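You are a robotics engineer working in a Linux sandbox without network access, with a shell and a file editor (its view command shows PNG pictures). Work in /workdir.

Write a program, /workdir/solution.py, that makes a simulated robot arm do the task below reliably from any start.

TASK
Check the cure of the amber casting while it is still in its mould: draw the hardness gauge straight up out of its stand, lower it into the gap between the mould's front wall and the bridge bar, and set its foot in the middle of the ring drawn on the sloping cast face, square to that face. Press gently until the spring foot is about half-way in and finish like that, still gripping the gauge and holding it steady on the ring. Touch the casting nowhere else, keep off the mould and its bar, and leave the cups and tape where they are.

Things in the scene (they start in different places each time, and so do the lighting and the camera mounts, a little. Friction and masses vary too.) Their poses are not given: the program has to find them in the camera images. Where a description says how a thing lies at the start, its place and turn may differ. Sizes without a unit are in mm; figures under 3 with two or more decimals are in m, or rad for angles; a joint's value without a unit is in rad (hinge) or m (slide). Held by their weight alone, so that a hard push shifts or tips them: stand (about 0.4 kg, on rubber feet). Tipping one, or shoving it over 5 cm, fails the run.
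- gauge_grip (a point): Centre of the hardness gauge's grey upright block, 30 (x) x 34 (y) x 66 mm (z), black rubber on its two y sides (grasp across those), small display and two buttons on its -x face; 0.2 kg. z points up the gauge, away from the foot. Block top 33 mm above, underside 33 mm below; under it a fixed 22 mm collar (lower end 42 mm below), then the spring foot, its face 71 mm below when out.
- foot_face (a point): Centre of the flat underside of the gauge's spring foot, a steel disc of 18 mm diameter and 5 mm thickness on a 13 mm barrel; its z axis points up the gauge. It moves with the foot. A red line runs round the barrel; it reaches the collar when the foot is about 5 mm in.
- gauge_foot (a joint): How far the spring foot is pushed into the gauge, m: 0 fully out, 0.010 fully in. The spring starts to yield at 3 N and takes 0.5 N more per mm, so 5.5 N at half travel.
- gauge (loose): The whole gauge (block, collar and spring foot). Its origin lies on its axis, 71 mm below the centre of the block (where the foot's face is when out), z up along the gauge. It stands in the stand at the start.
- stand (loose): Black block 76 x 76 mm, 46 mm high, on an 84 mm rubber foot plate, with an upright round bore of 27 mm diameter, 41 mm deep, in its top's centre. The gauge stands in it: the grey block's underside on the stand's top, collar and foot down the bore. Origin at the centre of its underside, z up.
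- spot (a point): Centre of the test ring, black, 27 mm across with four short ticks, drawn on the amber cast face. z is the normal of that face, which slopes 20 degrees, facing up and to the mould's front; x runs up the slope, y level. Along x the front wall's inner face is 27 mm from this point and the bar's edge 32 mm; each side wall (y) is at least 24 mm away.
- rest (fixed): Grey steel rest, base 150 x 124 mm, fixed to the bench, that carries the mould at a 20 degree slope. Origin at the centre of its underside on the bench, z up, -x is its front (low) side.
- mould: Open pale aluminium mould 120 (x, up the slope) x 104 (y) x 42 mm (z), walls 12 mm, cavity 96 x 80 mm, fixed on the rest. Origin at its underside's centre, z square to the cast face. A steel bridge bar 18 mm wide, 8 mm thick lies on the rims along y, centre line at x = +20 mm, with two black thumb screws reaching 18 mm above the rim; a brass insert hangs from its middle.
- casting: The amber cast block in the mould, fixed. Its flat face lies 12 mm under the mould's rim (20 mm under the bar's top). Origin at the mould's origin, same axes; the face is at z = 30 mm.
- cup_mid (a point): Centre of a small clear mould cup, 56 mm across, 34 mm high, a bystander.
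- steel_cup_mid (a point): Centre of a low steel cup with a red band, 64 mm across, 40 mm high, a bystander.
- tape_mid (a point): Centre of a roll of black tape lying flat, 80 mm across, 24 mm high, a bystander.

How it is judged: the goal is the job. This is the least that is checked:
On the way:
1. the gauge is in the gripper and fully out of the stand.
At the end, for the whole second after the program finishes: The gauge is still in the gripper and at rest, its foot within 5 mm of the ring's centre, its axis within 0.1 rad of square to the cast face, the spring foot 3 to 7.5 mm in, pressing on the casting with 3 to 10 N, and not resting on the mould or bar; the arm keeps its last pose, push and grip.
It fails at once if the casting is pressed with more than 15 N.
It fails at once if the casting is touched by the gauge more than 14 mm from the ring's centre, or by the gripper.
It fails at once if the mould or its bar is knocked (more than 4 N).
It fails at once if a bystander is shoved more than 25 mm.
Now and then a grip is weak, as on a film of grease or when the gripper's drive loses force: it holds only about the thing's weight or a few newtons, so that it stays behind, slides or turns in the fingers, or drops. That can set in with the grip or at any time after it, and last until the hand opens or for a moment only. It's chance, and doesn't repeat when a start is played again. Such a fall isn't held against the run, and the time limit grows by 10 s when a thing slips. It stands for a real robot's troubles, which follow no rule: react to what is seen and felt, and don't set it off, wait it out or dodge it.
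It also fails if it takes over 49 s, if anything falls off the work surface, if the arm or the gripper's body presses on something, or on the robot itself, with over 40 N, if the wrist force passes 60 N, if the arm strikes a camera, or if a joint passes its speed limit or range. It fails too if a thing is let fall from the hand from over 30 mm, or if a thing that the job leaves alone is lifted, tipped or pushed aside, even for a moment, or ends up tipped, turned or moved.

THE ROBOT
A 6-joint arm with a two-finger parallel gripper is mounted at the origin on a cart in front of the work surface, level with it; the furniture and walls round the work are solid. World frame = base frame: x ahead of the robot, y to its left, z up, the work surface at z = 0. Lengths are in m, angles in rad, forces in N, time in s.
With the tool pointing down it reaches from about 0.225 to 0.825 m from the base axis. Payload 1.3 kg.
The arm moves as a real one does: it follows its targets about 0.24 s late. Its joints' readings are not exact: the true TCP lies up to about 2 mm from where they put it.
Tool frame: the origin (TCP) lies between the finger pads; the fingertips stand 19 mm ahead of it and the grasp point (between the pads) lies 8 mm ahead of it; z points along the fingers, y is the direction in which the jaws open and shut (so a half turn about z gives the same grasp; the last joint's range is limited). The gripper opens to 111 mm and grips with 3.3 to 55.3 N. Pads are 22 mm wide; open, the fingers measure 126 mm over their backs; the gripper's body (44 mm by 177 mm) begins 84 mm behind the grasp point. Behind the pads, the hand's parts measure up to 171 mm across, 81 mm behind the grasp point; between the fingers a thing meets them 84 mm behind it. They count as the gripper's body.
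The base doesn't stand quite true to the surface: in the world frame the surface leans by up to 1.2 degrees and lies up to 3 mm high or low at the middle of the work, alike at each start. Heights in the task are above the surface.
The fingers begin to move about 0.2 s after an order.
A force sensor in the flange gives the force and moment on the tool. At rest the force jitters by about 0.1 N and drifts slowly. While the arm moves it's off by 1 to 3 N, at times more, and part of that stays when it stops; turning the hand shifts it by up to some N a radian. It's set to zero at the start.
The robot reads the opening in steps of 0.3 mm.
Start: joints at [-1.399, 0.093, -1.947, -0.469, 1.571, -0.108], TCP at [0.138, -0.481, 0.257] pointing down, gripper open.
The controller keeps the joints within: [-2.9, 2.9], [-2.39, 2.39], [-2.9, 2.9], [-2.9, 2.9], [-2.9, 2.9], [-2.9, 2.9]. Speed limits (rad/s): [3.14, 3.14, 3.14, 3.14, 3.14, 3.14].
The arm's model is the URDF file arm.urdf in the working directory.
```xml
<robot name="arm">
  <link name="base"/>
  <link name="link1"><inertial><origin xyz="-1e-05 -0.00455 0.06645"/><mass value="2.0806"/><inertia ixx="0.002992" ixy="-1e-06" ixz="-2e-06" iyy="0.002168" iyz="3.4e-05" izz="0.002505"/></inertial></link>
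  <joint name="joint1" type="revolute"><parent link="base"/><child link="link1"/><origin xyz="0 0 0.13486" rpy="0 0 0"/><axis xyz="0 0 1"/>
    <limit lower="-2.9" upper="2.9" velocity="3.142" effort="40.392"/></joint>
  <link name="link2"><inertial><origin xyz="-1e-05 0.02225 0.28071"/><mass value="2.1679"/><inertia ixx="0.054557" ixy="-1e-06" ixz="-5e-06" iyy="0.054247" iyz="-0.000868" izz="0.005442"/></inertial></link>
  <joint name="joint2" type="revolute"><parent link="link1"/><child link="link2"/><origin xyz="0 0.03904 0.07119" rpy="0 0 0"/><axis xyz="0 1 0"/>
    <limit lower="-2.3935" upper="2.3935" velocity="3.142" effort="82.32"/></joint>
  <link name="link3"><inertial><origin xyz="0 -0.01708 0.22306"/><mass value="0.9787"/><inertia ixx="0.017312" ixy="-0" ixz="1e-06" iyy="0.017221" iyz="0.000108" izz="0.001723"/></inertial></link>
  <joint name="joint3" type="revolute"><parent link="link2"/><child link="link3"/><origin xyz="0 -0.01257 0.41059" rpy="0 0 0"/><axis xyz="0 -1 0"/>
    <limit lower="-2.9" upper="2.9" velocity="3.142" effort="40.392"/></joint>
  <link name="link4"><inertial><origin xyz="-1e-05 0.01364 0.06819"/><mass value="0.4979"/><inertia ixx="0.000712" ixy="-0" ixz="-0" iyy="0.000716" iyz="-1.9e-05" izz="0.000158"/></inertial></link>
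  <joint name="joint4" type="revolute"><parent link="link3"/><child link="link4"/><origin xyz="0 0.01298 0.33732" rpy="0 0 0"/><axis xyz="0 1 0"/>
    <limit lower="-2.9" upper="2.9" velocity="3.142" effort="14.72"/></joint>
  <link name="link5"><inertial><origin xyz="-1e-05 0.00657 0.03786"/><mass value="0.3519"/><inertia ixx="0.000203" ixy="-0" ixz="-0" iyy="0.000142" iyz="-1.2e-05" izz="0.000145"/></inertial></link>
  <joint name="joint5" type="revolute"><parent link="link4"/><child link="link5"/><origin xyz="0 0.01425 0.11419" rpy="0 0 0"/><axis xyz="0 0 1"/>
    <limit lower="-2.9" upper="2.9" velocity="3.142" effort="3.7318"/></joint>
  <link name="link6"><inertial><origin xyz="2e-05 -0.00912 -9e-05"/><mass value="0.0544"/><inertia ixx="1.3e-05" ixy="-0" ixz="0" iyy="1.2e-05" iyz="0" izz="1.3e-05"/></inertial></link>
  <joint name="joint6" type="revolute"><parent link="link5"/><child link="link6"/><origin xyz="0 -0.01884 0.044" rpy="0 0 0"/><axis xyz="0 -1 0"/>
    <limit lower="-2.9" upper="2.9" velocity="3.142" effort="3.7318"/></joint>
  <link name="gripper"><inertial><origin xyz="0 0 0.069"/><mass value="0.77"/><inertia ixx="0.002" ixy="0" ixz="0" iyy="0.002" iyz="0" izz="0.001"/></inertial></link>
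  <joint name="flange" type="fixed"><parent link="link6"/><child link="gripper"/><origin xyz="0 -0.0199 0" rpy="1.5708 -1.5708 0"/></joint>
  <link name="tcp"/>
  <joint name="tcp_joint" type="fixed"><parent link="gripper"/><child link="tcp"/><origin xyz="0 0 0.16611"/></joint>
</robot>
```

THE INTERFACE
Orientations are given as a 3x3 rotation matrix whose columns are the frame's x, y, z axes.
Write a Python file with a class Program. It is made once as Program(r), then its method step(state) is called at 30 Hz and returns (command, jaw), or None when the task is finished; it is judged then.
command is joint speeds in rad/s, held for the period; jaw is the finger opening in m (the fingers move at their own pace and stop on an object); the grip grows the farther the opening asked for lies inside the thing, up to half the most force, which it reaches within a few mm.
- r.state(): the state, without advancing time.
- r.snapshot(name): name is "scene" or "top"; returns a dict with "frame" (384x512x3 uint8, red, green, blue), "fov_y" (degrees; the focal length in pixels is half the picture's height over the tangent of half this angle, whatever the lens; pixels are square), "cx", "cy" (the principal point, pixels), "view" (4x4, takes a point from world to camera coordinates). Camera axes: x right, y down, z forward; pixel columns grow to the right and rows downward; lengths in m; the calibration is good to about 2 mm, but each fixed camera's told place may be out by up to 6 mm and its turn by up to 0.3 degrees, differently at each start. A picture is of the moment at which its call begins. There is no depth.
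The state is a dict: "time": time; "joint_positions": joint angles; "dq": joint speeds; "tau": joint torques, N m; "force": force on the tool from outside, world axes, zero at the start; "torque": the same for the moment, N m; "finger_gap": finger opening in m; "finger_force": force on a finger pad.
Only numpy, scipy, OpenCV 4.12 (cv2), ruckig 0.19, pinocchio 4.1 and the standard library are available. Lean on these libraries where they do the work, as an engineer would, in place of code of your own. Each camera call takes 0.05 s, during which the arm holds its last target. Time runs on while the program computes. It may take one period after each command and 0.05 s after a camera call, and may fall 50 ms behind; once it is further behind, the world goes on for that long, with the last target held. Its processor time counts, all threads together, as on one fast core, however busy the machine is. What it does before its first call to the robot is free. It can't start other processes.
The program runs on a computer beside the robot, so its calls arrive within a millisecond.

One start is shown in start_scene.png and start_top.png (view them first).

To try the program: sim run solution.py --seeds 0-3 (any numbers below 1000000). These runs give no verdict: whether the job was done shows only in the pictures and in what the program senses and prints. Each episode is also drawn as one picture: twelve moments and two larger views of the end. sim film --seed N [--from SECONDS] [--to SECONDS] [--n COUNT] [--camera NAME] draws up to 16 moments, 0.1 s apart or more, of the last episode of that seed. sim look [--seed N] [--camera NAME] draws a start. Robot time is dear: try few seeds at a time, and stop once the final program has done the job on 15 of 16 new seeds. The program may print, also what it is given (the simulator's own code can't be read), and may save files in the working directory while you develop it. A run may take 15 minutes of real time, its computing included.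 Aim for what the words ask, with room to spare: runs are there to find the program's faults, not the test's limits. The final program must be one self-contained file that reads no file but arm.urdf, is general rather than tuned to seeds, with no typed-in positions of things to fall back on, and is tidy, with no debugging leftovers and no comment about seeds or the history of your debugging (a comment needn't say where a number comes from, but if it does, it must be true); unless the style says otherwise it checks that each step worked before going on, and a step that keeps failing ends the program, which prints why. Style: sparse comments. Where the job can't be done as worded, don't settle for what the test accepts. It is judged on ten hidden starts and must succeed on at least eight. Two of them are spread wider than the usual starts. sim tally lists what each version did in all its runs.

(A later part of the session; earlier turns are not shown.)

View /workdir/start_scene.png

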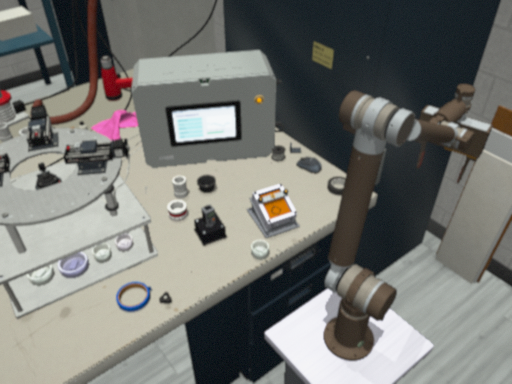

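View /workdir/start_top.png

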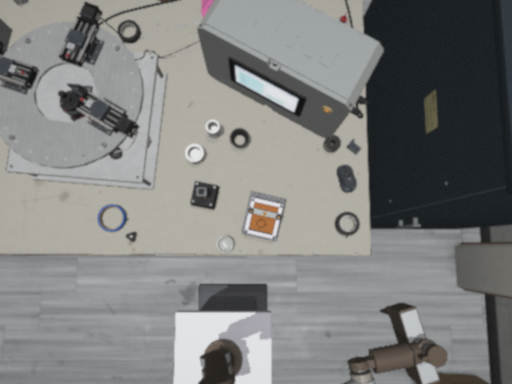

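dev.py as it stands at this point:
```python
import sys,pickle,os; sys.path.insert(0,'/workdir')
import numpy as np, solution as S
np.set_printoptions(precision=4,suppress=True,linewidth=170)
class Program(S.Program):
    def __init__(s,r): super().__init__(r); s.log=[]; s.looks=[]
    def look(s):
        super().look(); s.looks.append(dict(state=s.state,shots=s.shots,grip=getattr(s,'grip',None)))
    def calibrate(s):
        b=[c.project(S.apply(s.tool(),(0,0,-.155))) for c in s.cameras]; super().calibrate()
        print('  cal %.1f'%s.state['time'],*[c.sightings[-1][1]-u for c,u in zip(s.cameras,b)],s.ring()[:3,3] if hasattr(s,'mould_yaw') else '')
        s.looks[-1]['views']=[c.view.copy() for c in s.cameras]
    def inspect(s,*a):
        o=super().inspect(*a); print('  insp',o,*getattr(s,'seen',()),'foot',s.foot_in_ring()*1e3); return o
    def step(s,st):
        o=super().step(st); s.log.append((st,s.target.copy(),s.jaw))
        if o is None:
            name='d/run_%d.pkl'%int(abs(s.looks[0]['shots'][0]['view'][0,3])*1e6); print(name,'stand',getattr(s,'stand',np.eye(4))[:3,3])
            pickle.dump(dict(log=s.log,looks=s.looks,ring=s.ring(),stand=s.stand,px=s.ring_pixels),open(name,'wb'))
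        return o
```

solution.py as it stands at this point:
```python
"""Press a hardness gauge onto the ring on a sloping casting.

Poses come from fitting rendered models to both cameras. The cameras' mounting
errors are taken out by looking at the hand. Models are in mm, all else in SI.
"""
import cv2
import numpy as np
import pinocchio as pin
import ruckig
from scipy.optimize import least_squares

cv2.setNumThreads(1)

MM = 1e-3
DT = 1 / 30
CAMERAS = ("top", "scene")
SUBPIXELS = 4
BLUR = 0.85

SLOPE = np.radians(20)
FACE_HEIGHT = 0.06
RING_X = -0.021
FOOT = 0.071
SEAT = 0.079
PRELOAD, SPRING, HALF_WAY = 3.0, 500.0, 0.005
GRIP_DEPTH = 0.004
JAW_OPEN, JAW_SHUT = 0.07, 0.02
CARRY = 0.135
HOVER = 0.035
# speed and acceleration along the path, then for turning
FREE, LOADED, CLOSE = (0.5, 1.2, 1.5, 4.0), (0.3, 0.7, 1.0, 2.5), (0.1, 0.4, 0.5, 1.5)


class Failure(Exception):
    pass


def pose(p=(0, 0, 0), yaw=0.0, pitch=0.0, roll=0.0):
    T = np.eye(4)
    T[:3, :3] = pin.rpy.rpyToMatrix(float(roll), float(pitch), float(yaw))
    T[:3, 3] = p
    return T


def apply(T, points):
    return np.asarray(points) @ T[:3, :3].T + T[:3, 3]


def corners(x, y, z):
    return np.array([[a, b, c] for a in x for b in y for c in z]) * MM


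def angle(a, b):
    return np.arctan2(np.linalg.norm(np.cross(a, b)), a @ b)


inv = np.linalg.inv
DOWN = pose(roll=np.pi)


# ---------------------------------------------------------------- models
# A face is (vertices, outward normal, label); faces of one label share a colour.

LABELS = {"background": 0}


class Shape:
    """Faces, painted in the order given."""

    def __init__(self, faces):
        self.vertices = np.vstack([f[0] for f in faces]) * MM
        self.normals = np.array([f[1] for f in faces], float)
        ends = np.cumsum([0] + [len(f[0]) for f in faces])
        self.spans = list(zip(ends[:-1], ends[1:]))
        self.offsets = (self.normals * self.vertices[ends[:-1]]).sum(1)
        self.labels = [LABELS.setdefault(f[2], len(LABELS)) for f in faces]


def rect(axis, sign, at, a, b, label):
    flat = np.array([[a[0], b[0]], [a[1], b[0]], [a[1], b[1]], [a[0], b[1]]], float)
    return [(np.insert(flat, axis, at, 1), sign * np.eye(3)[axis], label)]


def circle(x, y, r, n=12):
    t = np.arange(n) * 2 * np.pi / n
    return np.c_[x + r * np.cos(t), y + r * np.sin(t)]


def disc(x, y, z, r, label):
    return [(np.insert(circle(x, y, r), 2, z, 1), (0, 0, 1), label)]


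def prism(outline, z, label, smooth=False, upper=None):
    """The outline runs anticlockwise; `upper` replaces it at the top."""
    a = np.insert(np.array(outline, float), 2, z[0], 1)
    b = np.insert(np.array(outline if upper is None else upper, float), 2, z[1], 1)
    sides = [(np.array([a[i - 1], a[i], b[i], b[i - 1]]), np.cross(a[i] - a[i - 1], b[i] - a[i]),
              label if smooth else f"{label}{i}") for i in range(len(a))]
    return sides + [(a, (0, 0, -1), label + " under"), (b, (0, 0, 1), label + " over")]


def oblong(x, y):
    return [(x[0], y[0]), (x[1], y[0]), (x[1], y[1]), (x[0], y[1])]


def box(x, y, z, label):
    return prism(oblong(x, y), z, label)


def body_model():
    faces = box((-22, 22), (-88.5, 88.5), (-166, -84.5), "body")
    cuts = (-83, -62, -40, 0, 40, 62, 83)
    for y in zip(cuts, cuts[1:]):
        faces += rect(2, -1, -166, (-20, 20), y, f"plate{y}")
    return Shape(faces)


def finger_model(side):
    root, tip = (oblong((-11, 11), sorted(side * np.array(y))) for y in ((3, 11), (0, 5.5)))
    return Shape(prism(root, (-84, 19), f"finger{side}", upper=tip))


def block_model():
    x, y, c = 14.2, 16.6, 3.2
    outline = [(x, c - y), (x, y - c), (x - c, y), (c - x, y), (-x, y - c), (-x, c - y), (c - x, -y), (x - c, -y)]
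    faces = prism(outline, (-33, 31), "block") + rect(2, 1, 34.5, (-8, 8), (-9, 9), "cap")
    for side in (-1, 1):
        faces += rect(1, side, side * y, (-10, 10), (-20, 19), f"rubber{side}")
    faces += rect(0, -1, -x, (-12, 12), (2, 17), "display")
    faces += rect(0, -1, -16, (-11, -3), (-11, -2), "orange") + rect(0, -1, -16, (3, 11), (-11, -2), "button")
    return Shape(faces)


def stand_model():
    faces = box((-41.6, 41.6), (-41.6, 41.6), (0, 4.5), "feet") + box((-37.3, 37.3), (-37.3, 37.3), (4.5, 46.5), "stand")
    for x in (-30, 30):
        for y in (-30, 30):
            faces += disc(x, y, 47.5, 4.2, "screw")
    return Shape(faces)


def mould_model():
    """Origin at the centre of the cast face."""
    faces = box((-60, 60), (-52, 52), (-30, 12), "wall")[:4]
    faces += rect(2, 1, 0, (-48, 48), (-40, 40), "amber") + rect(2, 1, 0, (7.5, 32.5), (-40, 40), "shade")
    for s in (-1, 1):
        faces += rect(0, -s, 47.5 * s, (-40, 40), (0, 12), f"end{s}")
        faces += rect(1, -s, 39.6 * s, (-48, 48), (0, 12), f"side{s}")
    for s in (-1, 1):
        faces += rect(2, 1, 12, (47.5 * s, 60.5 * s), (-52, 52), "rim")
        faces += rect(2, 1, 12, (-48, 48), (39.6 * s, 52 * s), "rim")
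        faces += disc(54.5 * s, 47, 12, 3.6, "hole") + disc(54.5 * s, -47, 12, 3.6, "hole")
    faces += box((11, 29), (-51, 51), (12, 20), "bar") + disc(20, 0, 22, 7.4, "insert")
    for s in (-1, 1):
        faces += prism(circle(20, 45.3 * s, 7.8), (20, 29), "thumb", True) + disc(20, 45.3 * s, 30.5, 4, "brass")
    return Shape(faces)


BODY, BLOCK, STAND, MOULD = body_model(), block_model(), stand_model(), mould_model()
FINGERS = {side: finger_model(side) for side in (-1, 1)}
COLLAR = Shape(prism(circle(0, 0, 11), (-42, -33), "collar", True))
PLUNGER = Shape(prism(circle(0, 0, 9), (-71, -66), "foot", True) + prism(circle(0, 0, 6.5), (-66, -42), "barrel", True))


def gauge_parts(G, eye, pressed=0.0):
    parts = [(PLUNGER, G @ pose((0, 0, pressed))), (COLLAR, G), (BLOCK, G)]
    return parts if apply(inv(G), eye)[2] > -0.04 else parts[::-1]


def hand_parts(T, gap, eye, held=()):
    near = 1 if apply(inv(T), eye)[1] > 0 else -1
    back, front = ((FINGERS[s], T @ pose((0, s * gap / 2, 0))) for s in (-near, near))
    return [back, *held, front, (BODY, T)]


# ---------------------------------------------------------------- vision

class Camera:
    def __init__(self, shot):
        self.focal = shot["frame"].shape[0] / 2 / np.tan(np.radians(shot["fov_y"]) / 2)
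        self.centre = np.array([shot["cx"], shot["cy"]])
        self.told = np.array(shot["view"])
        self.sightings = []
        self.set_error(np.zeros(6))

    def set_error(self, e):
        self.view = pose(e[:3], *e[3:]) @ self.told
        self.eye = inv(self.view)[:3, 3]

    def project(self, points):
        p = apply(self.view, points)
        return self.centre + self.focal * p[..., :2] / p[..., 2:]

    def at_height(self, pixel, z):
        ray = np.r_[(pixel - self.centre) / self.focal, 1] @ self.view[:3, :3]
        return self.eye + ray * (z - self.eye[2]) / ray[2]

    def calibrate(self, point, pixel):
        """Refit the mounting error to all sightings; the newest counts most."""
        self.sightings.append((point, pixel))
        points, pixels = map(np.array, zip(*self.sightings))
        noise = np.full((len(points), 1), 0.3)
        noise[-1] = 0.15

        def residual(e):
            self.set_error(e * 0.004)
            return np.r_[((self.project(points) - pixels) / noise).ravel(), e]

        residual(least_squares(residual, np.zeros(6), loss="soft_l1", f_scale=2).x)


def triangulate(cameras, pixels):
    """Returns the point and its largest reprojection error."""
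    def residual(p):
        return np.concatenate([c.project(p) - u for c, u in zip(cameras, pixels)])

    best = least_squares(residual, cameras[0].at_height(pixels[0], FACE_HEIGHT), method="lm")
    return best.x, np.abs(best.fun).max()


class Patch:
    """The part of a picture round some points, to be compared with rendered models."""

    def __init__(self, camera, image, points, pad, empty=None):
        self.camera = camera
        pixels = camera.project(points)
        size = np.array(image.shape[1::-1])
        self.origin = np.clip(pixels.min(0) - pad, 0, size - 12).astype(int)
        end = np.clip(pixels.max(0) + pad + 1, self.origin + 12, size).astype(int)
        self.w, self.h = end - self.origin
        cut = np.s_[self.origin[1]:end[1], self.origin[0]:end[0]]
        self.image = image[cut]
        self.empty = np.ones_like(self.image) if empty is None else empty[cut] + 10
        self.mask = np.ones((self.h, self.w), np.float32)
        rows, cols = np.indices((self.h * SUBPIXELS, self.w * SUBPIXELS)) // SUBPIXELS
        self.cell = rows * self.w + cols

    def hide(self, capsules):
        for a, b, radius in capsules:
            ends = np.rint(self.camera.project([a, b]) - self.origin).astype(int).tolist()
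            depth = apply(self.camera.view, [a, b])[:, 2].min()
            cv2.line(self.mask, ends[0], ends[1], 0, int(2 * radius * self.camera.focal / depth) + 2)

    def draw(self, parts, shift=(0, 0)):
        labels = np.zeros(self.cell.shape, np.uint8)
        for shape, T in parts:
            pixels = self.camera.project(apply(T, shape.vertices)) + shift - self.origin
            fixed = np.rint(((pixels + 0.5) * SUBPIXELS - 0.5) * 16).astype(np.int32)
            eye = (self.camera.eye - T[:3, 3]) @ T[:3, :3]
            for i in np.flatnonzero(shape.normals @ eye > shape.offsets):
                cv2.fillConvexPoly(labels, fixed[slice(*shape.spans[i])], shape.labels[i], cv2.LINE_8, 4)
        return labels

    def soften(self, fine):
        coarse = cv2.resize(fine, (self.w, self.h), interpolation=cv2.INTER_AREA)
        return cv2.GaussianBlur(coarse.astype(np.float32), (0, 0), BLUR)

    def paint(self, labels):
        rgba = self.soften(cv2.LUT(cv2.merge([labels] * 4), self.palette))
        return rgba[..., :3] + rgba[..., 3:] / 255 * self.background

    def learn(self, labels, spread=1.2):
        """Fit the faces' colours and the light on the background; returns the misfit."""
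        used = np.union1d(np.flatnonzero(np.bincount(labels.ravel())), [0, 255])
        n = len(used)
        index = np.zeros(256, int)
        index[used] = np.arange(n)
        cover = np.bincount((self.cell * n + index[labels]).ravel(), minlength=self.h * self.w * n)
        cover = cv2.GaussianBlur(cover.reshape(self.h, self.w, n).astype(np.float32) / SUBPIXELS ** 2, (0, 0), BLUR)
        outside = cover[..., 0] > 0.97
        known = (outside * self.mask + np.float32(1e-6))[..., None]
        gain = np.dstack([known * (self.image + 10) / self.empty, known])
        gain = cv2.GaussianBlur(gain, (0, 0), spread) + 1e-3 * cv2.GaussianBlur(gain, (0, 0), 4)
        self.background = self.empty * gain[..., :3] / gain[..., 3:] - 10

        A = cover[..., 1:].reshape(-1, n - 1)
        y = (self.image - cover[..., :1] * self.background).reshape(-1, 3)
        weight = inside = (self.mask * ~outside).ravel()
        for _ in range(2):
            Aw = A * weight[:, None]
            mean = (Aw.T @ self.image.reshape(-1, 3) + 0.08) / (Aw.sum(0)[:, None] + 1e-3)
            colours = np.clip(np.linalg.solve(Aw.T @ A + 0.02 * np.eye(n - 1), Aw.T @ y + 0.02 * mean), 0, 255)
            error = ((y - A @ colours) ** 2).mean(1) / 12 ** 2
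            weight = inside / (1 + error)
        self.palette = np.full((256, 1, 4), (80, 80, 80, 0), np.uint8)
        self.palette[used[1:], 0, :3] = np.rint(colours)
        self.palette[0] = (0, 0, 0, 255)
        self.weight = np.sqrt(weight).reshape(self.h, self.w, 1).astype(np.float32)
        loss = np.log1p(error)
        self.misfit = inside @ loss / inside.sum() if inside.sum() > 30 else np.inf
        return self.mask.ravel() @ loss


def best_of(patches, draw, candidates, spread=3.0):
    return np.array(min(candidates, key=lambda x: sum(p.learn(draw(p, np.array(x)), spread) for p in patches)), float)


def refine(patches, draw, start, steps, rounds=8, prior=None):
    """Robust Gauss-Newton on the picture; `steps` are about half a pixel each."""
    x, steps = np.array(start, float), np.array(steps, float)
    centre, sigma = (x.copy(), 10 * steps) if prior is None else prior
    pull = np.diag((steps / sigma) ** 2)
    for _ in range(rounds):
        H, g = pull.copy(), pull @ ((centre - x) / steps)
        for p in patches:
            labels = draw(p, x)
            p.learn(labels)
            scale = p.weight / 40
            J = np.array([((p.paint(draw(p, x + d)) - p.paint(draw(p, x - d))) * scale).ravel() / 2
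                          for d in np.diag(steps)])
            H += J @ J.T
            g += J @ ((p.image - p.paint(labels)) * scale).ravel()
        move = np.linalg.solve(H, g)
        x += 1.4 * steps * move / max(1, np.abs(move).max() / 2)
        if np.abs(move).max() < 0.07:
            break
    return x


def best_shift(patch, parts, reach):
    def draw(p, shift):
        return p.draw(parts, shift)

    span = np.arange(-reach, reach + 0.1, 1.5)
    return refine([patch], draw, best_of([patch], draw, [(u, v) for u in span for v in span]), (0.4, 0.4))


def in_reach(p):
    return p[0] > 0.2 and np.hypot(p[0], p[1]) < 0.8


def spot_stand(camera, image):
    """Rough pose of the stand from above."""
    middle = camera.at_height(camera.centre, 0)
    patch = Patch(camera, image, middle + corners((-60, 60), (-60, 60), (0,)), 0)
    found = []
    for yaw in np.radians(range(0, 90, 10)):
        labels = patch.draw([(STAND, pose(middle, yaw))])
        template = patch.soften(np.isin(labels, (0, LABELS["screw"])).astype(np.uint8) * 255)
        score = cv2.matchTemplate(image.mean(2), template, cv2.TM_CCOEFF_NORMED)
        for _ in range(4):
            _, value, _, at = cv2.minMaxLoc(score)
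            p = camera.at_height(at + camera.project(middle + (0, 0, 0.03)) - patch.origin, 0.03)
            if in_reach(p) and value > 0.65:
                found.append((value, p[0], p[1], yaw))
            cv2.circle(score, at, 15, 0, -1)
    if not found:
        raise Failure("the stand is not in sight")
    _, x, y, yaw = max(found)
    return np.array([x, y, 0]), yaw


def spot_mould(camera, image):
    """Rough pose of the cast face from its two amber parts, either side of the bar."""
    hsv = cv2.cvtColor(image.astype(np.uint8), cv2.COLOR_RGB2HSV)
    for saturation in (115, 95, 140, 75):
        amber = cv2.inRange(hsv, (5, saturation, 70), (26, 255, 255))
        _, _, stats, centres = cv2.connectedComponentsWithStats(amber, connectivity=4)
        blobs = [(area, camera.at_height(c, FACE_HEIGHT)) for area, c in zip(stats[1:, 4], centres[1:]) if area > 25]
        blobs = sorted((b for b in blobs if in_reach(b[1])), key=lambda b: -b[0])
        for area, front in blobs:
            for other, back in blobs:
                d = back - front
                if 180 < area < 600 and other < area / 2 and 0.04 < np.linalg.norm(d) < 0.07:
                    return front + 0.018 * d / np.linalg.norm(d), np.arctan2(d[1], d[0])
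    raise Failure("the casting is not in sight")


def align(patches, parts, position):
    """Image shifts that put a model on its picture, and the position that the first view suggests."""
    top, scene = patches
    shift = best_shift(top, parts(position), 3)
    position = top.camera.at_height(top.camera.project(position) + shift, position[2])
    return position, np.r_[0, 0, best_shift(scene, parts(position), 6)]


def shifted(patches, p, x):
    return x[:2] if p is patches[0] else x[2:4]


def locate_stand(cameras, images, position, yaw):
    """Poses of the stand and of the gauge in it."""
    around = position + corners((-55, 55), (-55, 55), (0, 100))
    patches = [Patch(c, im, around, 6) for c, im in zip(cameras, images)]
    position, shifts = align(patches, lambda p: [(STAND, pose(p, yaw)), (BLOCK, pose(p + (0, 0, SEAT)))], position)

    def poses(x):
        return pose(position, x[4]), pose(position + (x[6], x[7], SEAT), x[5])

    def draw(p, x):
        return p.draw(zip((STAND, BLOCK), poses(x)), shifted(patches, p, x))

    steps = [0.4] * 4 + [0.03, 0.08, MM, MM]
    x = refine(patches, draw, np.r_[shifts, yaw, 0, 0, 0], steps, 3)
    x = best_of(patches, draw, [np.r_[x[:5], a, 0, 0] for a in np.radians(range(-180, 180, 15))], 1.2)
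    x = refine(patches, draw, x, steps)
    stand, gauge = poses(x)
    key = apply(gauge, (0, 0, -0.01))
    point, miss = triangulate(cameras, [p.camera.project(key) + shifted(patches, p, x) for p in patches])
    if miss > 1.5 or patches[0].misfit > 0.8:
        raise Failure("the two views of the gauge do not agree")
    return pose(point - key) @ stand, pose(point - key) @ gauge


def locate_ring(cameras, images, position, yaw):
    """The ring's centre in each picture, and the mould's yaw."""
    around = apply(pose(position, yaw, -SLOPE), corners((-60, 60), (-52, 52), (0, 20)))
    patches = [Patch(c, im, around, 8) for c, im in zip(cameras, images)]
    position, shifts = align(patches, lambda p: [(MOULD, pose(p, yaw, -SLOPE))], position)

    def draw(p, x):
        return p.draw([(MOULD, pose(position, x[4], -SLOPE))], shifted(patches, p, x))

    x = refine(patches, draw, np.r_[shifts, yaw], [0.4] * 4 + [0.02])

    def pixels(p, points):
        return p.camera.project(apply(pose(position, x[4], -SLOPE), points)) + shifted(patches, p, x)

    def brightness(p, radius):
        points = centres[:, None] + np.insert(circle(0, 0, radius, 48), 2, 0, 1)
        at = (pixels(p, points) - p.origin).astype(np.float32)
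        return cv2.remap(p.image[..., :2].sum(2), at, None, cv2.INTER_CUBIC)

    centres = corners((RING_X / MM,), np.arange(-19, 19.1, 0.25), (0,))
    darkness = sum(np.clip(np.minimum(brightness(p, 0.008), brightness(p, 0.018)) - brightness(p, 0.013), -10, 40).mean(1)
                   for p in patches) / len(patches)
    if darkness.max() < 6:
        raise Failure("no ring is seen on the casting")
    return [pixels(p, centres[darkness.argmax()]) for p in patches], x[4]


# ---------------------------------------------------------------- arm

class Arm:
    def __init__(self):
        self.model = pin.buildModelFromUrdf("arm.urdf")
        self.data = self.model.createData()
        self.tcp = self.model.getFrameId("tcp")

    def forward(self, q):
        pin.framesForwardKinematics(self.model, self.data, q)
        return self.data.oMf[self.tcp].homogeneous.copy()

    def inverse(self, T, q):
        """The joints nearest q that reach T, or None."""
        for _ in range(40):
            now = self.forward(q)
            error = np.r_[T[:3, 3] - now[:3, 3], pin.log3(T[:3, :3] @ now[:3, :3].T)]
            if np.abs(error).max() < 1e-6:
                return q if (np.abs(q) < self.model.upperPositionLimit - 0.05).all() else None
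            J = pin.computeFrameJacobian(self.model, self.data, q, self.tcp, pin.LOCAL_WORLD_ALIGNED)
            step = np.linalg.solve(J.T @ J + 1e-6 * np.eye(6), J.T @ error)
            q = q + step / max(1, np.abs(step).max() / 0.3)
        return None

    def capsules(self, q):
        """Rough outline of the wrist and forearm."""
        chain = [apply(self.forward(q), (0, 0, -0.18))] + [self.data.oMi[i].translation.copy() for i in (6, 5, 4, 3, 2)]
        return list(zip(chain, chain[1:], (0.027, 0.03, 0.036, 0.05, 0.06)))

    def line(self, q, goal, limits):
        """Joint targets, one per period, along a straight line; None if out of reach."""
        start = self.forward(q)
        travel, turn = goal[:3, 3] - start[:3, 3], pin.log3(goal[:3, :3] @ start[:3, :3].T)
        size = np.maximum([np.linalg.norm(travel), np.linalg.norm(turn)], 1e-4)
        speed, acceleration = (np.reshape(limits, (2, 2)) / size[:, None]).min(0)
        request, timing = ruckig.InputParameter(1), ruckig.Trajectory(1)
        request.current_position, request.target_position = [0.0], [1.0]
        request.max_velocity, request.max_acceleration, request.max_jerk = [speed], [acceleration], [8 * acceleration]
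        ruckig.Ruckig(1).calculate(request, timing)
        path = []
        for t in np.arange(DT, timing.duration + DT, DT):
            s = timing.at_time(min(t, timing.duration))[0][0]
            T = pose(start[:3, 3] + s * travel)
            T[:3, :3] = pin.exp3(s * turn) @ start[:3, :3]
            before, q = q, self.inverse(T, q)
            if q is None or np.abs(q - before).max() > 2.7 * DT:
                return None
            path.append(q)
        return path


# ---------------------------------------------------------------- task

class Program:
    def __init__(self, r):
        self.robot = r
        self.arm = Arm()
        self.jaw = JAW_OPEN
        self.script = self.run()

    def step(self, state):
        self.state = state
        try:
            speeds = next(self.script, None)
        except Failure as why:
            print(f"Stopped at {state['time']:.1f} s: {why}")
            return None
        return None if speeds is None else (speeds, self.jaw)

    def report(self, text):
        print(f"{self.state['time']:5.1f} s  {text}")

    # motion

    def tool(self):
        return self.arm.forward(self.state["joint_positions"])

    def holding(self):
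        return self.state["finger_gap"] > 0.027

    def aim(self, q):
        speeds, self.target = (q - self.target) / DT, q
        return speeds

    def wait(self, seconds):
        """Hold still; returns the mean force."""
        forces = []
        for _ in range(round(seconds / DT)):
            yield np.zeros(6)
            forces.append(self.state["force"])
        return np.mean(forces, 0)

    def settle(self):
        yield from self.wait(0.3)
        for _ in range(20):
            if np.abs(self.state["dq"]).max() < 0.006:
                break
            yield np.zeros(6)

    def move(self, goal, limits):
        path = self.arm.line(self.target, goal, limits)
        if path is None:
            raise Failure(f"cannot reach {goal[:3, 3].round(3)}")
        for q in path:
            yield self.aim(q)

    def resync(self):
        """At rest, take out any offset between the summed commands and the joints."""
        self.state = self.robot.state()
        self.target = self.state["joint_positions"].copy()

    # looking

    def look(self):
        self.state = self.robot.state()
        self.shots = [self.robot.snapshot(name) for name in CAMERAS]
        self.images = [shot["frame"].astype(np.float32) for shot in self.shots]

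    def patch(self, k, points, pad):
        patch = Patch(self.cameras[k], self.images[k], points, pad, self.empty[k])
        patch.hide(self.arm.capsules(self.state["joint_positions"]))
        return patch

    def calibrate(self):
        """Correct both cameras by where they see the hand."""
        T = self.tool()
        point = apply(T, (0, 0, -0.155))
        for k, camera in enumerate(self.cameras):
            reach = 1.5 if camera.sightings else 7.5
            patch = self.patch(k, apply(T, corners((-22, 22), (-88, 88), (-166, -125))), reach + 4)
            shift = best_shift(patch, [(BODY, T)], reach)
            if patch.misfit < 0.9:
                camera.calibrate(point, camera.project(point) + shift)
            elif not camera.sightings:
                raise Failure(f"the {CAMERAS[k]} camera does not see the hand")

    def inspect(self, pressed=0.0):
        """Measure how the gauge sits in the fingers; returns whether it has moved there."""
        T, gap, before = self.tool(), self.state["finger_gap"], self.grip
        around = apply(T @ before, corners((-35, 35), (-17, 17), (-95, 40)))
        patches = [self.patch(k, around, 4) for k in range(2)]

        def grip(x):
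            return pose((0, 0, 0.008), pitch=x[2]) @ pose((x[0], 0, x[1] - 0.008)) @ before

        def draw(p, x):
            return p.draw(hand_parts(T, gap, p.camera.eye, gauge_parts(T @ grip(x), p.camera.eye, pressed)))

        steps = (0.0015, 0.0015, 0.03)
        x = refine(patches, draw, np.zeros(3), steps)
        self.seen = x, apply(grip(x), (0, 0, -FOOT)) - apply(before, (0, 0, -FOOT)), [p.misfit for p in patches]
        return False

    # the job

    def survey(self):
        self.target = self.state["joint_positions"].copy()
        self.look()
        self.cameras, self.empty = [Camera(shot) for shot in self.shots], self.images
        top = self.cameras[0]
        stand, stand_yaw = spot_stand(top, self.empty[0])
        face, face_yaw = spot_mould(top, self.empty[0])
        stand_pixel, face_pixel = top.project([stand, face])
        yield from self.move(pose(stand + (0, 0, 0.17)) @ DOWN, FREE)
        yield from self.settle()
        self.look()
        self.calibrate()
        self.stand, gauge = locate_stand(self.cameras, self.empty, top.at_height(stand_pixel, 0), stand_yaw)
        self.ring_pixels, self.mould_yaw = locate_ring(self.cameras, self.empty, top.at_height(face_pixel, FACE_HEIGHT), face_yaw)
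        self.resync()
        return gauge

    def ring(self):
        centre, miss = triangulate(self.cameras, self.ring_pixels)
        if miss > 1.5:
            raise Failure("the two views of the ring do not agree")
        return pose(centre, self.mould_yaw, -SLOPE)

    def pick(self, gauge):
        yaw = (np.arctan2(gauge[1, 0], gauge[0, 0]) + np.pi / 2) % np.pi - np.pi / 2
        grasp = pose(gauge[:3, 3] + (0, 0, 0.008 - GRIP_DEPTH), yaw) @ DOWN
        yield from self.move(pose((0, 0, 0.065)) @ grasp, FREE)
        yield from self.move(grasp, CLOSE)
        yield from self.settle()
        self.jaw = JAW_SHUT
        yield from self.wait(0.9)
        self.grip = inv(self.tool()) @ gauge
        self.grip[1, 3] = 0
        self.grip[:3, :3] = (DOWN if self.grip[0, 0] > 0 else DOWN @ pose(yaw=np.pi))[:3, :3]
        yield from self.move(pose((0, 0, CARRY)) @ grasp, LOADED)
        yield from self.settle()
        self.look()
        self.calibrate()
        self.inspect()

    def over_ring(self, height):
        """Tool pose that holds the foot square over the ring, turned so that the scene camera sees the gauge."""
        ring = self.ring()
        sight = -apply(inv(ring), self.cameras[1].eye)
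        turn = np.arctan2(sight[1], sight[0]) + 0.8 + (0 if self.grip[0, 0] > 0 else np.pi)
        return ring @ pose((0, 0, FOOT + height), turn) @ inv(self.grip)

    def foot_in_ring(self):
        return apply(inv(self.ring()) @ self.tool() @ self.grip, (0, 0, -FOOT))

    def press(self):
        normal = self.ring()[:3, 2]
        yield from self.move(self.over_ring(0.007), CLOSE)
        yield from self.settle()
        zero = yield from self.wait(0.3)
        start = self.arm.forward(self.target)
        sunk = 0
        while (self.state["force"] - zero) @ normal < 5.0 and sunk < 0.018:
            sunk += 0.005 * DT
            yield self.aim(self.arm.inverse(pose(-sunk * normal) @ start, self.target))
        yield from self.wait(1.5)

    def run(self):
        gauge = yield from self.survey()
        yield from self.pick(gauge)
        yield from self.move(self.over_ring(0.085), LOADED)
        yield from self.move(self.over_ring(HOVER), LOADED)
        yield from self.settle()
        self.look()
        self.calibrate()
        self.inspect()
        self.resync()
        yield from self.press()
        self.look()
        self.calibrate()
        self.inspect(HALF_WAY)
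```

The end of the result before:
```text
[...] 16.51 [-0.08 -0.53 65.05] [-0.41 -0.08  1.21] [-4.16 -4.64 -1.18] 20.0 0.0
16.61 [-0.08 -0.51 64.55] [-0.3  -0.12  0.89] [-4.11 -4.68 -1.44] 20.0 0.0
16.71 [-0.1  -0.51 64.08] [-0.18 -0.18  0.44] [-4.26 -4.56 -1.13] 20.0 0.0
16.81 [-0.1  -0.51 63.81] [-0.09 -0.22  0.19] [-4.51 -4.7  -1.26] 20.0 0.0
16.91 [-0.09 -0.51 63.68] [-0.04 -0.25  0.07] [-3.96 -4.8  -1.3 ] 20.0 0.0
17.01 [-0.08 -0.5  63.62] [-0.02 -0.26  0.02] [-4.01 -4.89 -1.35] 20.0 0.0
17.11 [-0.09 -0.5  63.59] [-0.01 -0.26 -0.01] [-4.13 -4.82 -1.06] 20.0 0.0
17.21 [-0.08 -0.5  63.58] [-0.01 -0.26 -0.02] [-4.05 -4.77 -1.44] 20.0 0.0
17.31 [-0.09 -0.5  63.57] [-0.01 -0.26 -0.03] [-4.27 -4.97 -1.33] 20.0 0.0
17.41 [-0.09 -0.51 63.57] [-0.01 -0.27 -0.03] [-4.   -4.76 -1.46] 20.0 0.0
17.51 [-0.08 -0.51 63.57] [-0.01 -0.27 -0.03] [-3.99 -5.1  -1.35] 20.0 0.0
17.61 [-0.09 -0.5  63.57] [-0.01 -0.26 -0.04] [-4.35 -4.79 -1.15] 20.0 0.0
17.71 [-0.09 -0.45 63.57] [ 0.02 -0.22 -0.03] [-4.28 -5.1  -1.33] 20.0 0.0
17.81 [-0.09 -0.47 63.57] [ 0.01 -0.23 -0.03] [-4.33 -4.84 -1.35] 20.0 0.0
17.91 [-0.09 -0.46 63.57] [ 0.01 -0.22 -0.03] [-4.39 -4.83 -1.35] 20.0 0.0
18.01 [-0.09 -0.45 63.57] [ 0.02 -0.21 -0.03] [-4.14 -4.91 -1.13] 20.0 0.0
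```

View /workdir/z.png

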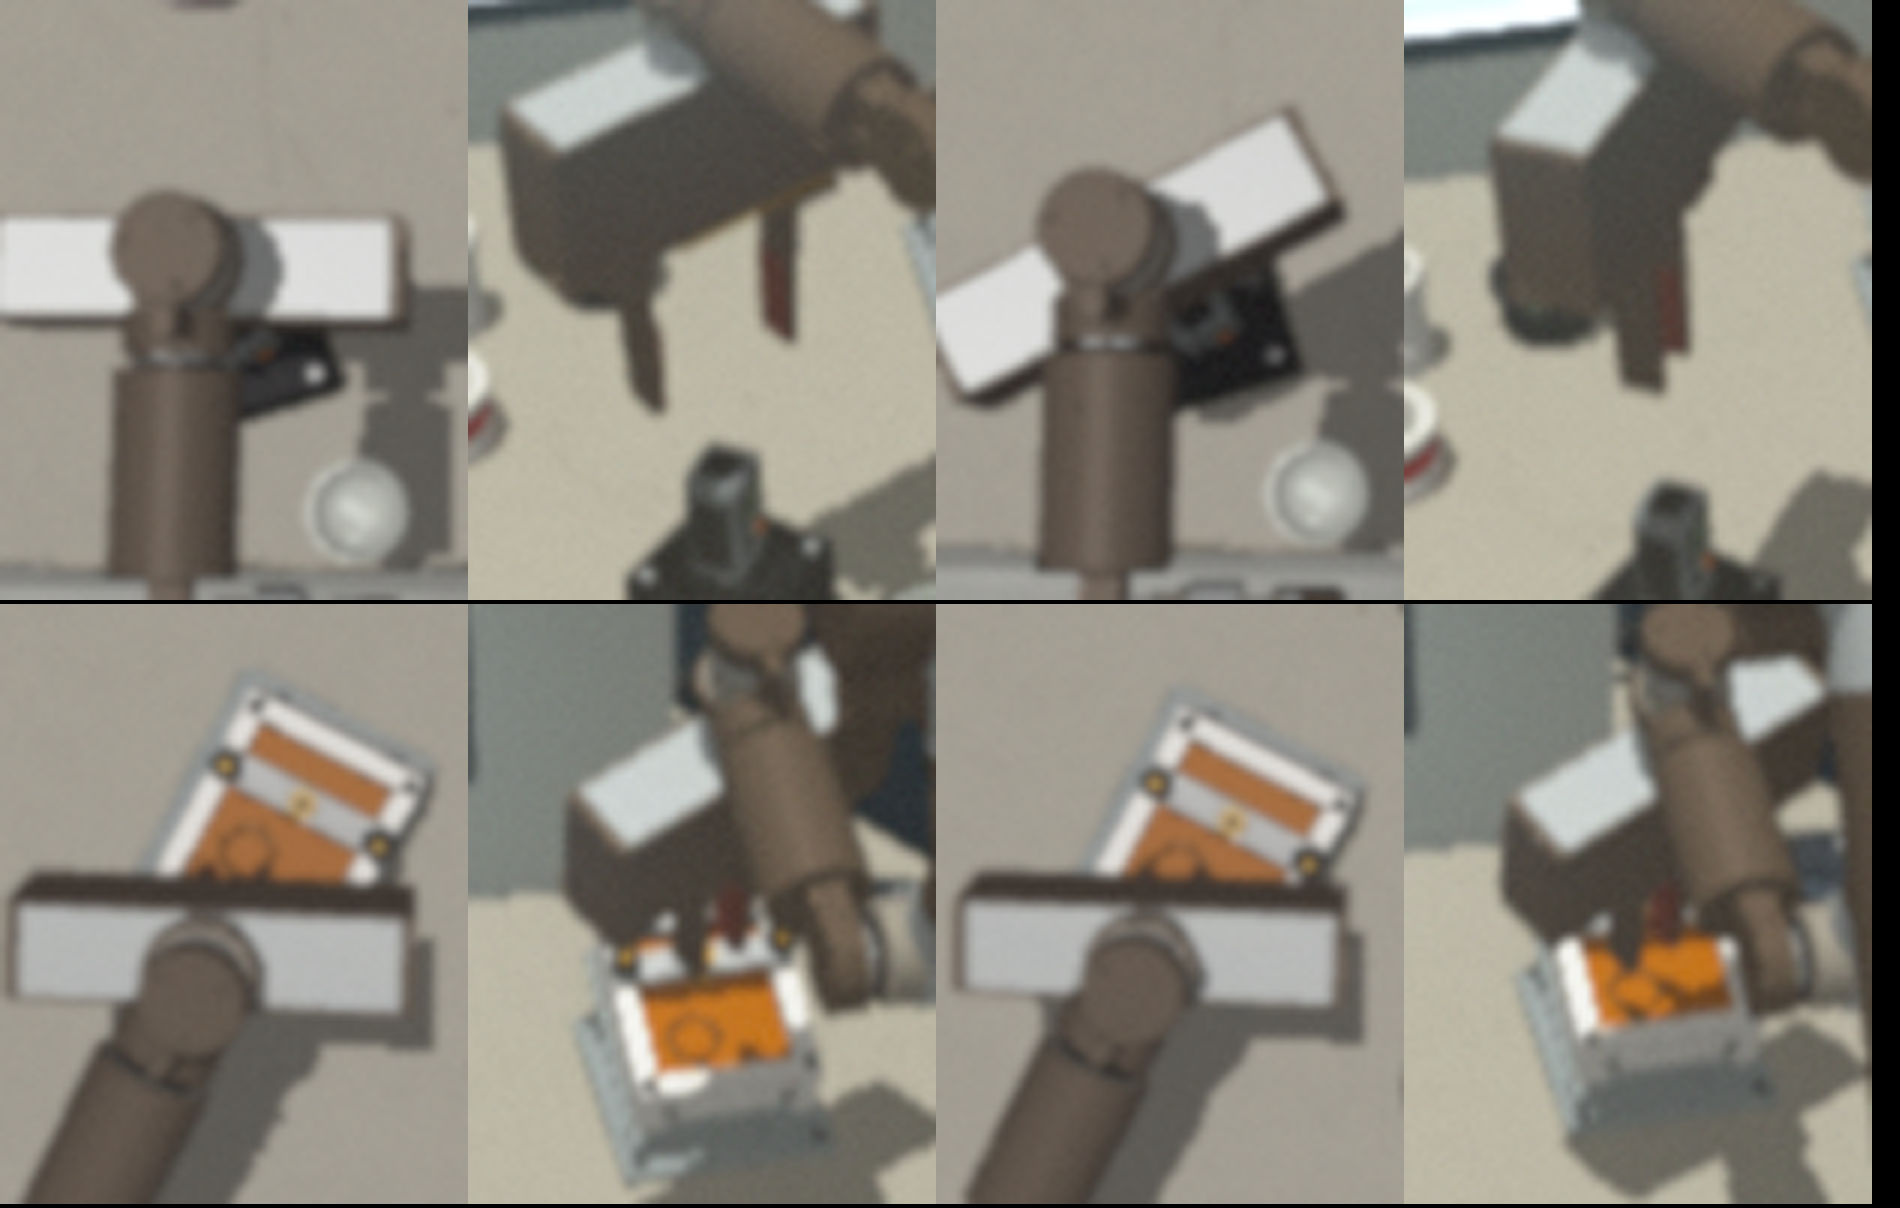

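```bash
cd /workdir; python3 - <<'E'
s=open('solution.py').read()
i=s.index("    def pick(self, gauge):")
s=s[:i]+'''    def pick(self, gauge):
        grips = [pose((0, 0, 0.008 - GRIP_DEPTH)) @ DOWN @ pose(yaw=a) for a in (0, np.pi)]
        self.grip = max(grips, key=lambda g: (gauge @ inv(g))[0, 0])
        grasp = gauge @ inv(self.grip)
        yield from self.move(grasp @ pose((0, 0, -0.065)), FREE)
        yield from self.move(grasp, CLOSE)
        yield from self.settle()
        for _ in range(3):
            self.jaw = JAW_SHUT
            yield from self.wait(0.9)
            if self.holding() and not self.weak():
                break
            self.report("poor grip, gripping again")
            self.jaw = JAW_OPEN
            yield from self.wait(0.7)
        self.grip[[0, 2], 3] = (inv(self.tool()) @ gauge)[[0, 2], 3]
        yield from self.move(pose((0, 0, 0.045)) @ grasp, DRAW)
        yield from self.move(pose((0, 0, CARRY)) @ grasp, LOADED)
        yield from self.settle()
        self.look()
        self.calibrate()
        self.inspect()

'''+s[s.index("    def over_ring"):]
s=s.replace('''    def aim(self''','''    def weak(self):
        return self.state["finger_force"] < 15

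    def aim(self''')
s=s.replace("(0.1, 0.4, 0.5, 1.5)\n","(0.1, 0.4, 0.5, 1.5)\nDRAW = (0.045, 0.08, 0.2, 0.5)\n")
open('solution.py','w').write(s)
E
sim run dev.py --seeds 1-3
```

```text
seed 1: ran (19.57 s, 1.21 s of it while the program computed)
  peaks (forces smoothed over 0.04 s; joint_speed as a share of its limit): {'wrist_N': 3.58, 'joint_speed': 0.43}
  printed:
      cal 2.5 [-2.0079  1.6894] [-0.19    0.8905] 
      cal 9.8 [-0.016  0.011] [ 0.1666 -0.0146] [ 0.5432 -0.1851  0.0619]
      insp False [0.0026 0.0018 0.0104] [0.0033 0.     0.0017] [np.float64(0.05778598178395811), np.float64(0.4000486563638883)] foot [ 59.1527 249.1702  60.4032]
      cal 12.7 [-0.6158  0.3945] [-0.2709  0.5331] [ 0.544  -0.1867  0.062 ]
      insp False [ 0.0004 -0.0001  0.0424] [ 0.0032  0.     -0.0002] [np.float64(0.09323617386072215), np.float64(0.2315581471499508)] foot [ 0.2038  1.5398 35.2857]
      cal 18.1 [-0.1412  0.011 ] [-0.0919  0.0413] [ 0.544  -0.187   0.0618]
      insp False [-0.0002  0.      0.0634] [ 0.0041  0.     -0.0001] [np.float64(0.09217786113272858), np.float64(0.2820228900122413)] foot [ 0.0274  0.1415 -5.2307]
    d/run_85597.pkl stand [ 0.4672  0.0554 -0.0037]
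seed 2: ran (20.22 s, 1.09 s of it while the program computed)
  peaks (forces smoothed over 0.04 s; joint_speed as a share of its limit): {'wrist_N': 3.97, 'joint_speed': 0.43}
  printed:
      cal 2.8 [-0.3703 -1.6074] [-0.6867  2.9187] 
      cal 10.0 [-0.038  -0.0522] [ 0.0553 -0.0025] [ 0.5346 -0.1903  0.0604]
      insp False [ 0.0043  0.0042 -0.0081] [0.0037 0.     0.0042] [np.float64(0.49139972101234736), np.float64(0.5637128595467493)] foot [-112.469   320.266   124.7295]
      cal 13.1 [0.0421 0.2989] [-0.1117  0.4647] [ 0.5348 -0.1905  0.0619]
      insp False [-0.0001 -0.0006  0.031 ] [ 0.0019  0.     -0.0006] [np.float64(0.4844626579240889), np.float64(0.2116910350355543)] foot [-0.5768  0.3013 34.0061]
      cal 18.8 [0.0242 0.057 ] [-0.0361 -0.065 ] [ 0.5349 -0.1905  0.0615]
      insp False [-0.0001 -0.0012  0.0159] [ 0.001   0.     -0.0012] [np.float64(0.4695353217669768), np.float64(0.19032157411519826)] foot [ 0.3801 -0.0706 -6.0638]
    d/run_74255.pkl stand [ 0.5274  0.1624 -0.0033]
seed 3: ran (20.32 s, 1.16 s of it while the program computed)
  peaks (forces smoothed over 0.04 s; joint_speed as a share of its limit): {'wrist_N': 3.67, 'joint_speed': 0.43}
  printed:
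      cal 2.7 [1.7211 0.1312] [-0.2524 -0.4255] 
      cal 10.0 [-0.0266 -0.0285] [ 0.033  -0.0176] [ 0.4536 -0.2029  0.062 ]
      insp False [0.0035 0.0022 0.0453] [0.0066 0.     0.002 ] [np.float64(0.07763741509255068), np.float64(0.3668900480346786)] foot [116.0371 342.9443  39.8403]
      cal 13.2 [-0.126   0.0432] [-0.1343 -0.1195] [ 0.4537 -0.2033  0.0612]
      insp False [ 0.0018 -0.0024  0.0671] [ 0.0061  0.     -0.0027] [np.float64(0.07158730147962113), np.float64(0.20418980078801166)] foot [ 0.2556  0.2897 36.0861]
      cal 18.9 [0.0031 0.0383] [-0.1378 -0.0273] [ 0.4537 -0.2034  0.061 ]
      insp False [ 0.0005 -0.0035  0.0682] [ 0.0048  0.     -0.0037] [np.float64(0.06870976094356468), np.float64(0.18914005064865136)] foot [ 0.0433  0.0364 -5.4026]
    d/run_84174.pkl stand [ 0.52    0.1473 -0.0034]
seed 1 drawn, picture: /workdir/pics/film_13_1.png
seed 2 drawn, picture: /workdir/pics/film_13_2.png
seed 3 drawn, picture: /workdir/pics/film_13_3.png
3 run
```

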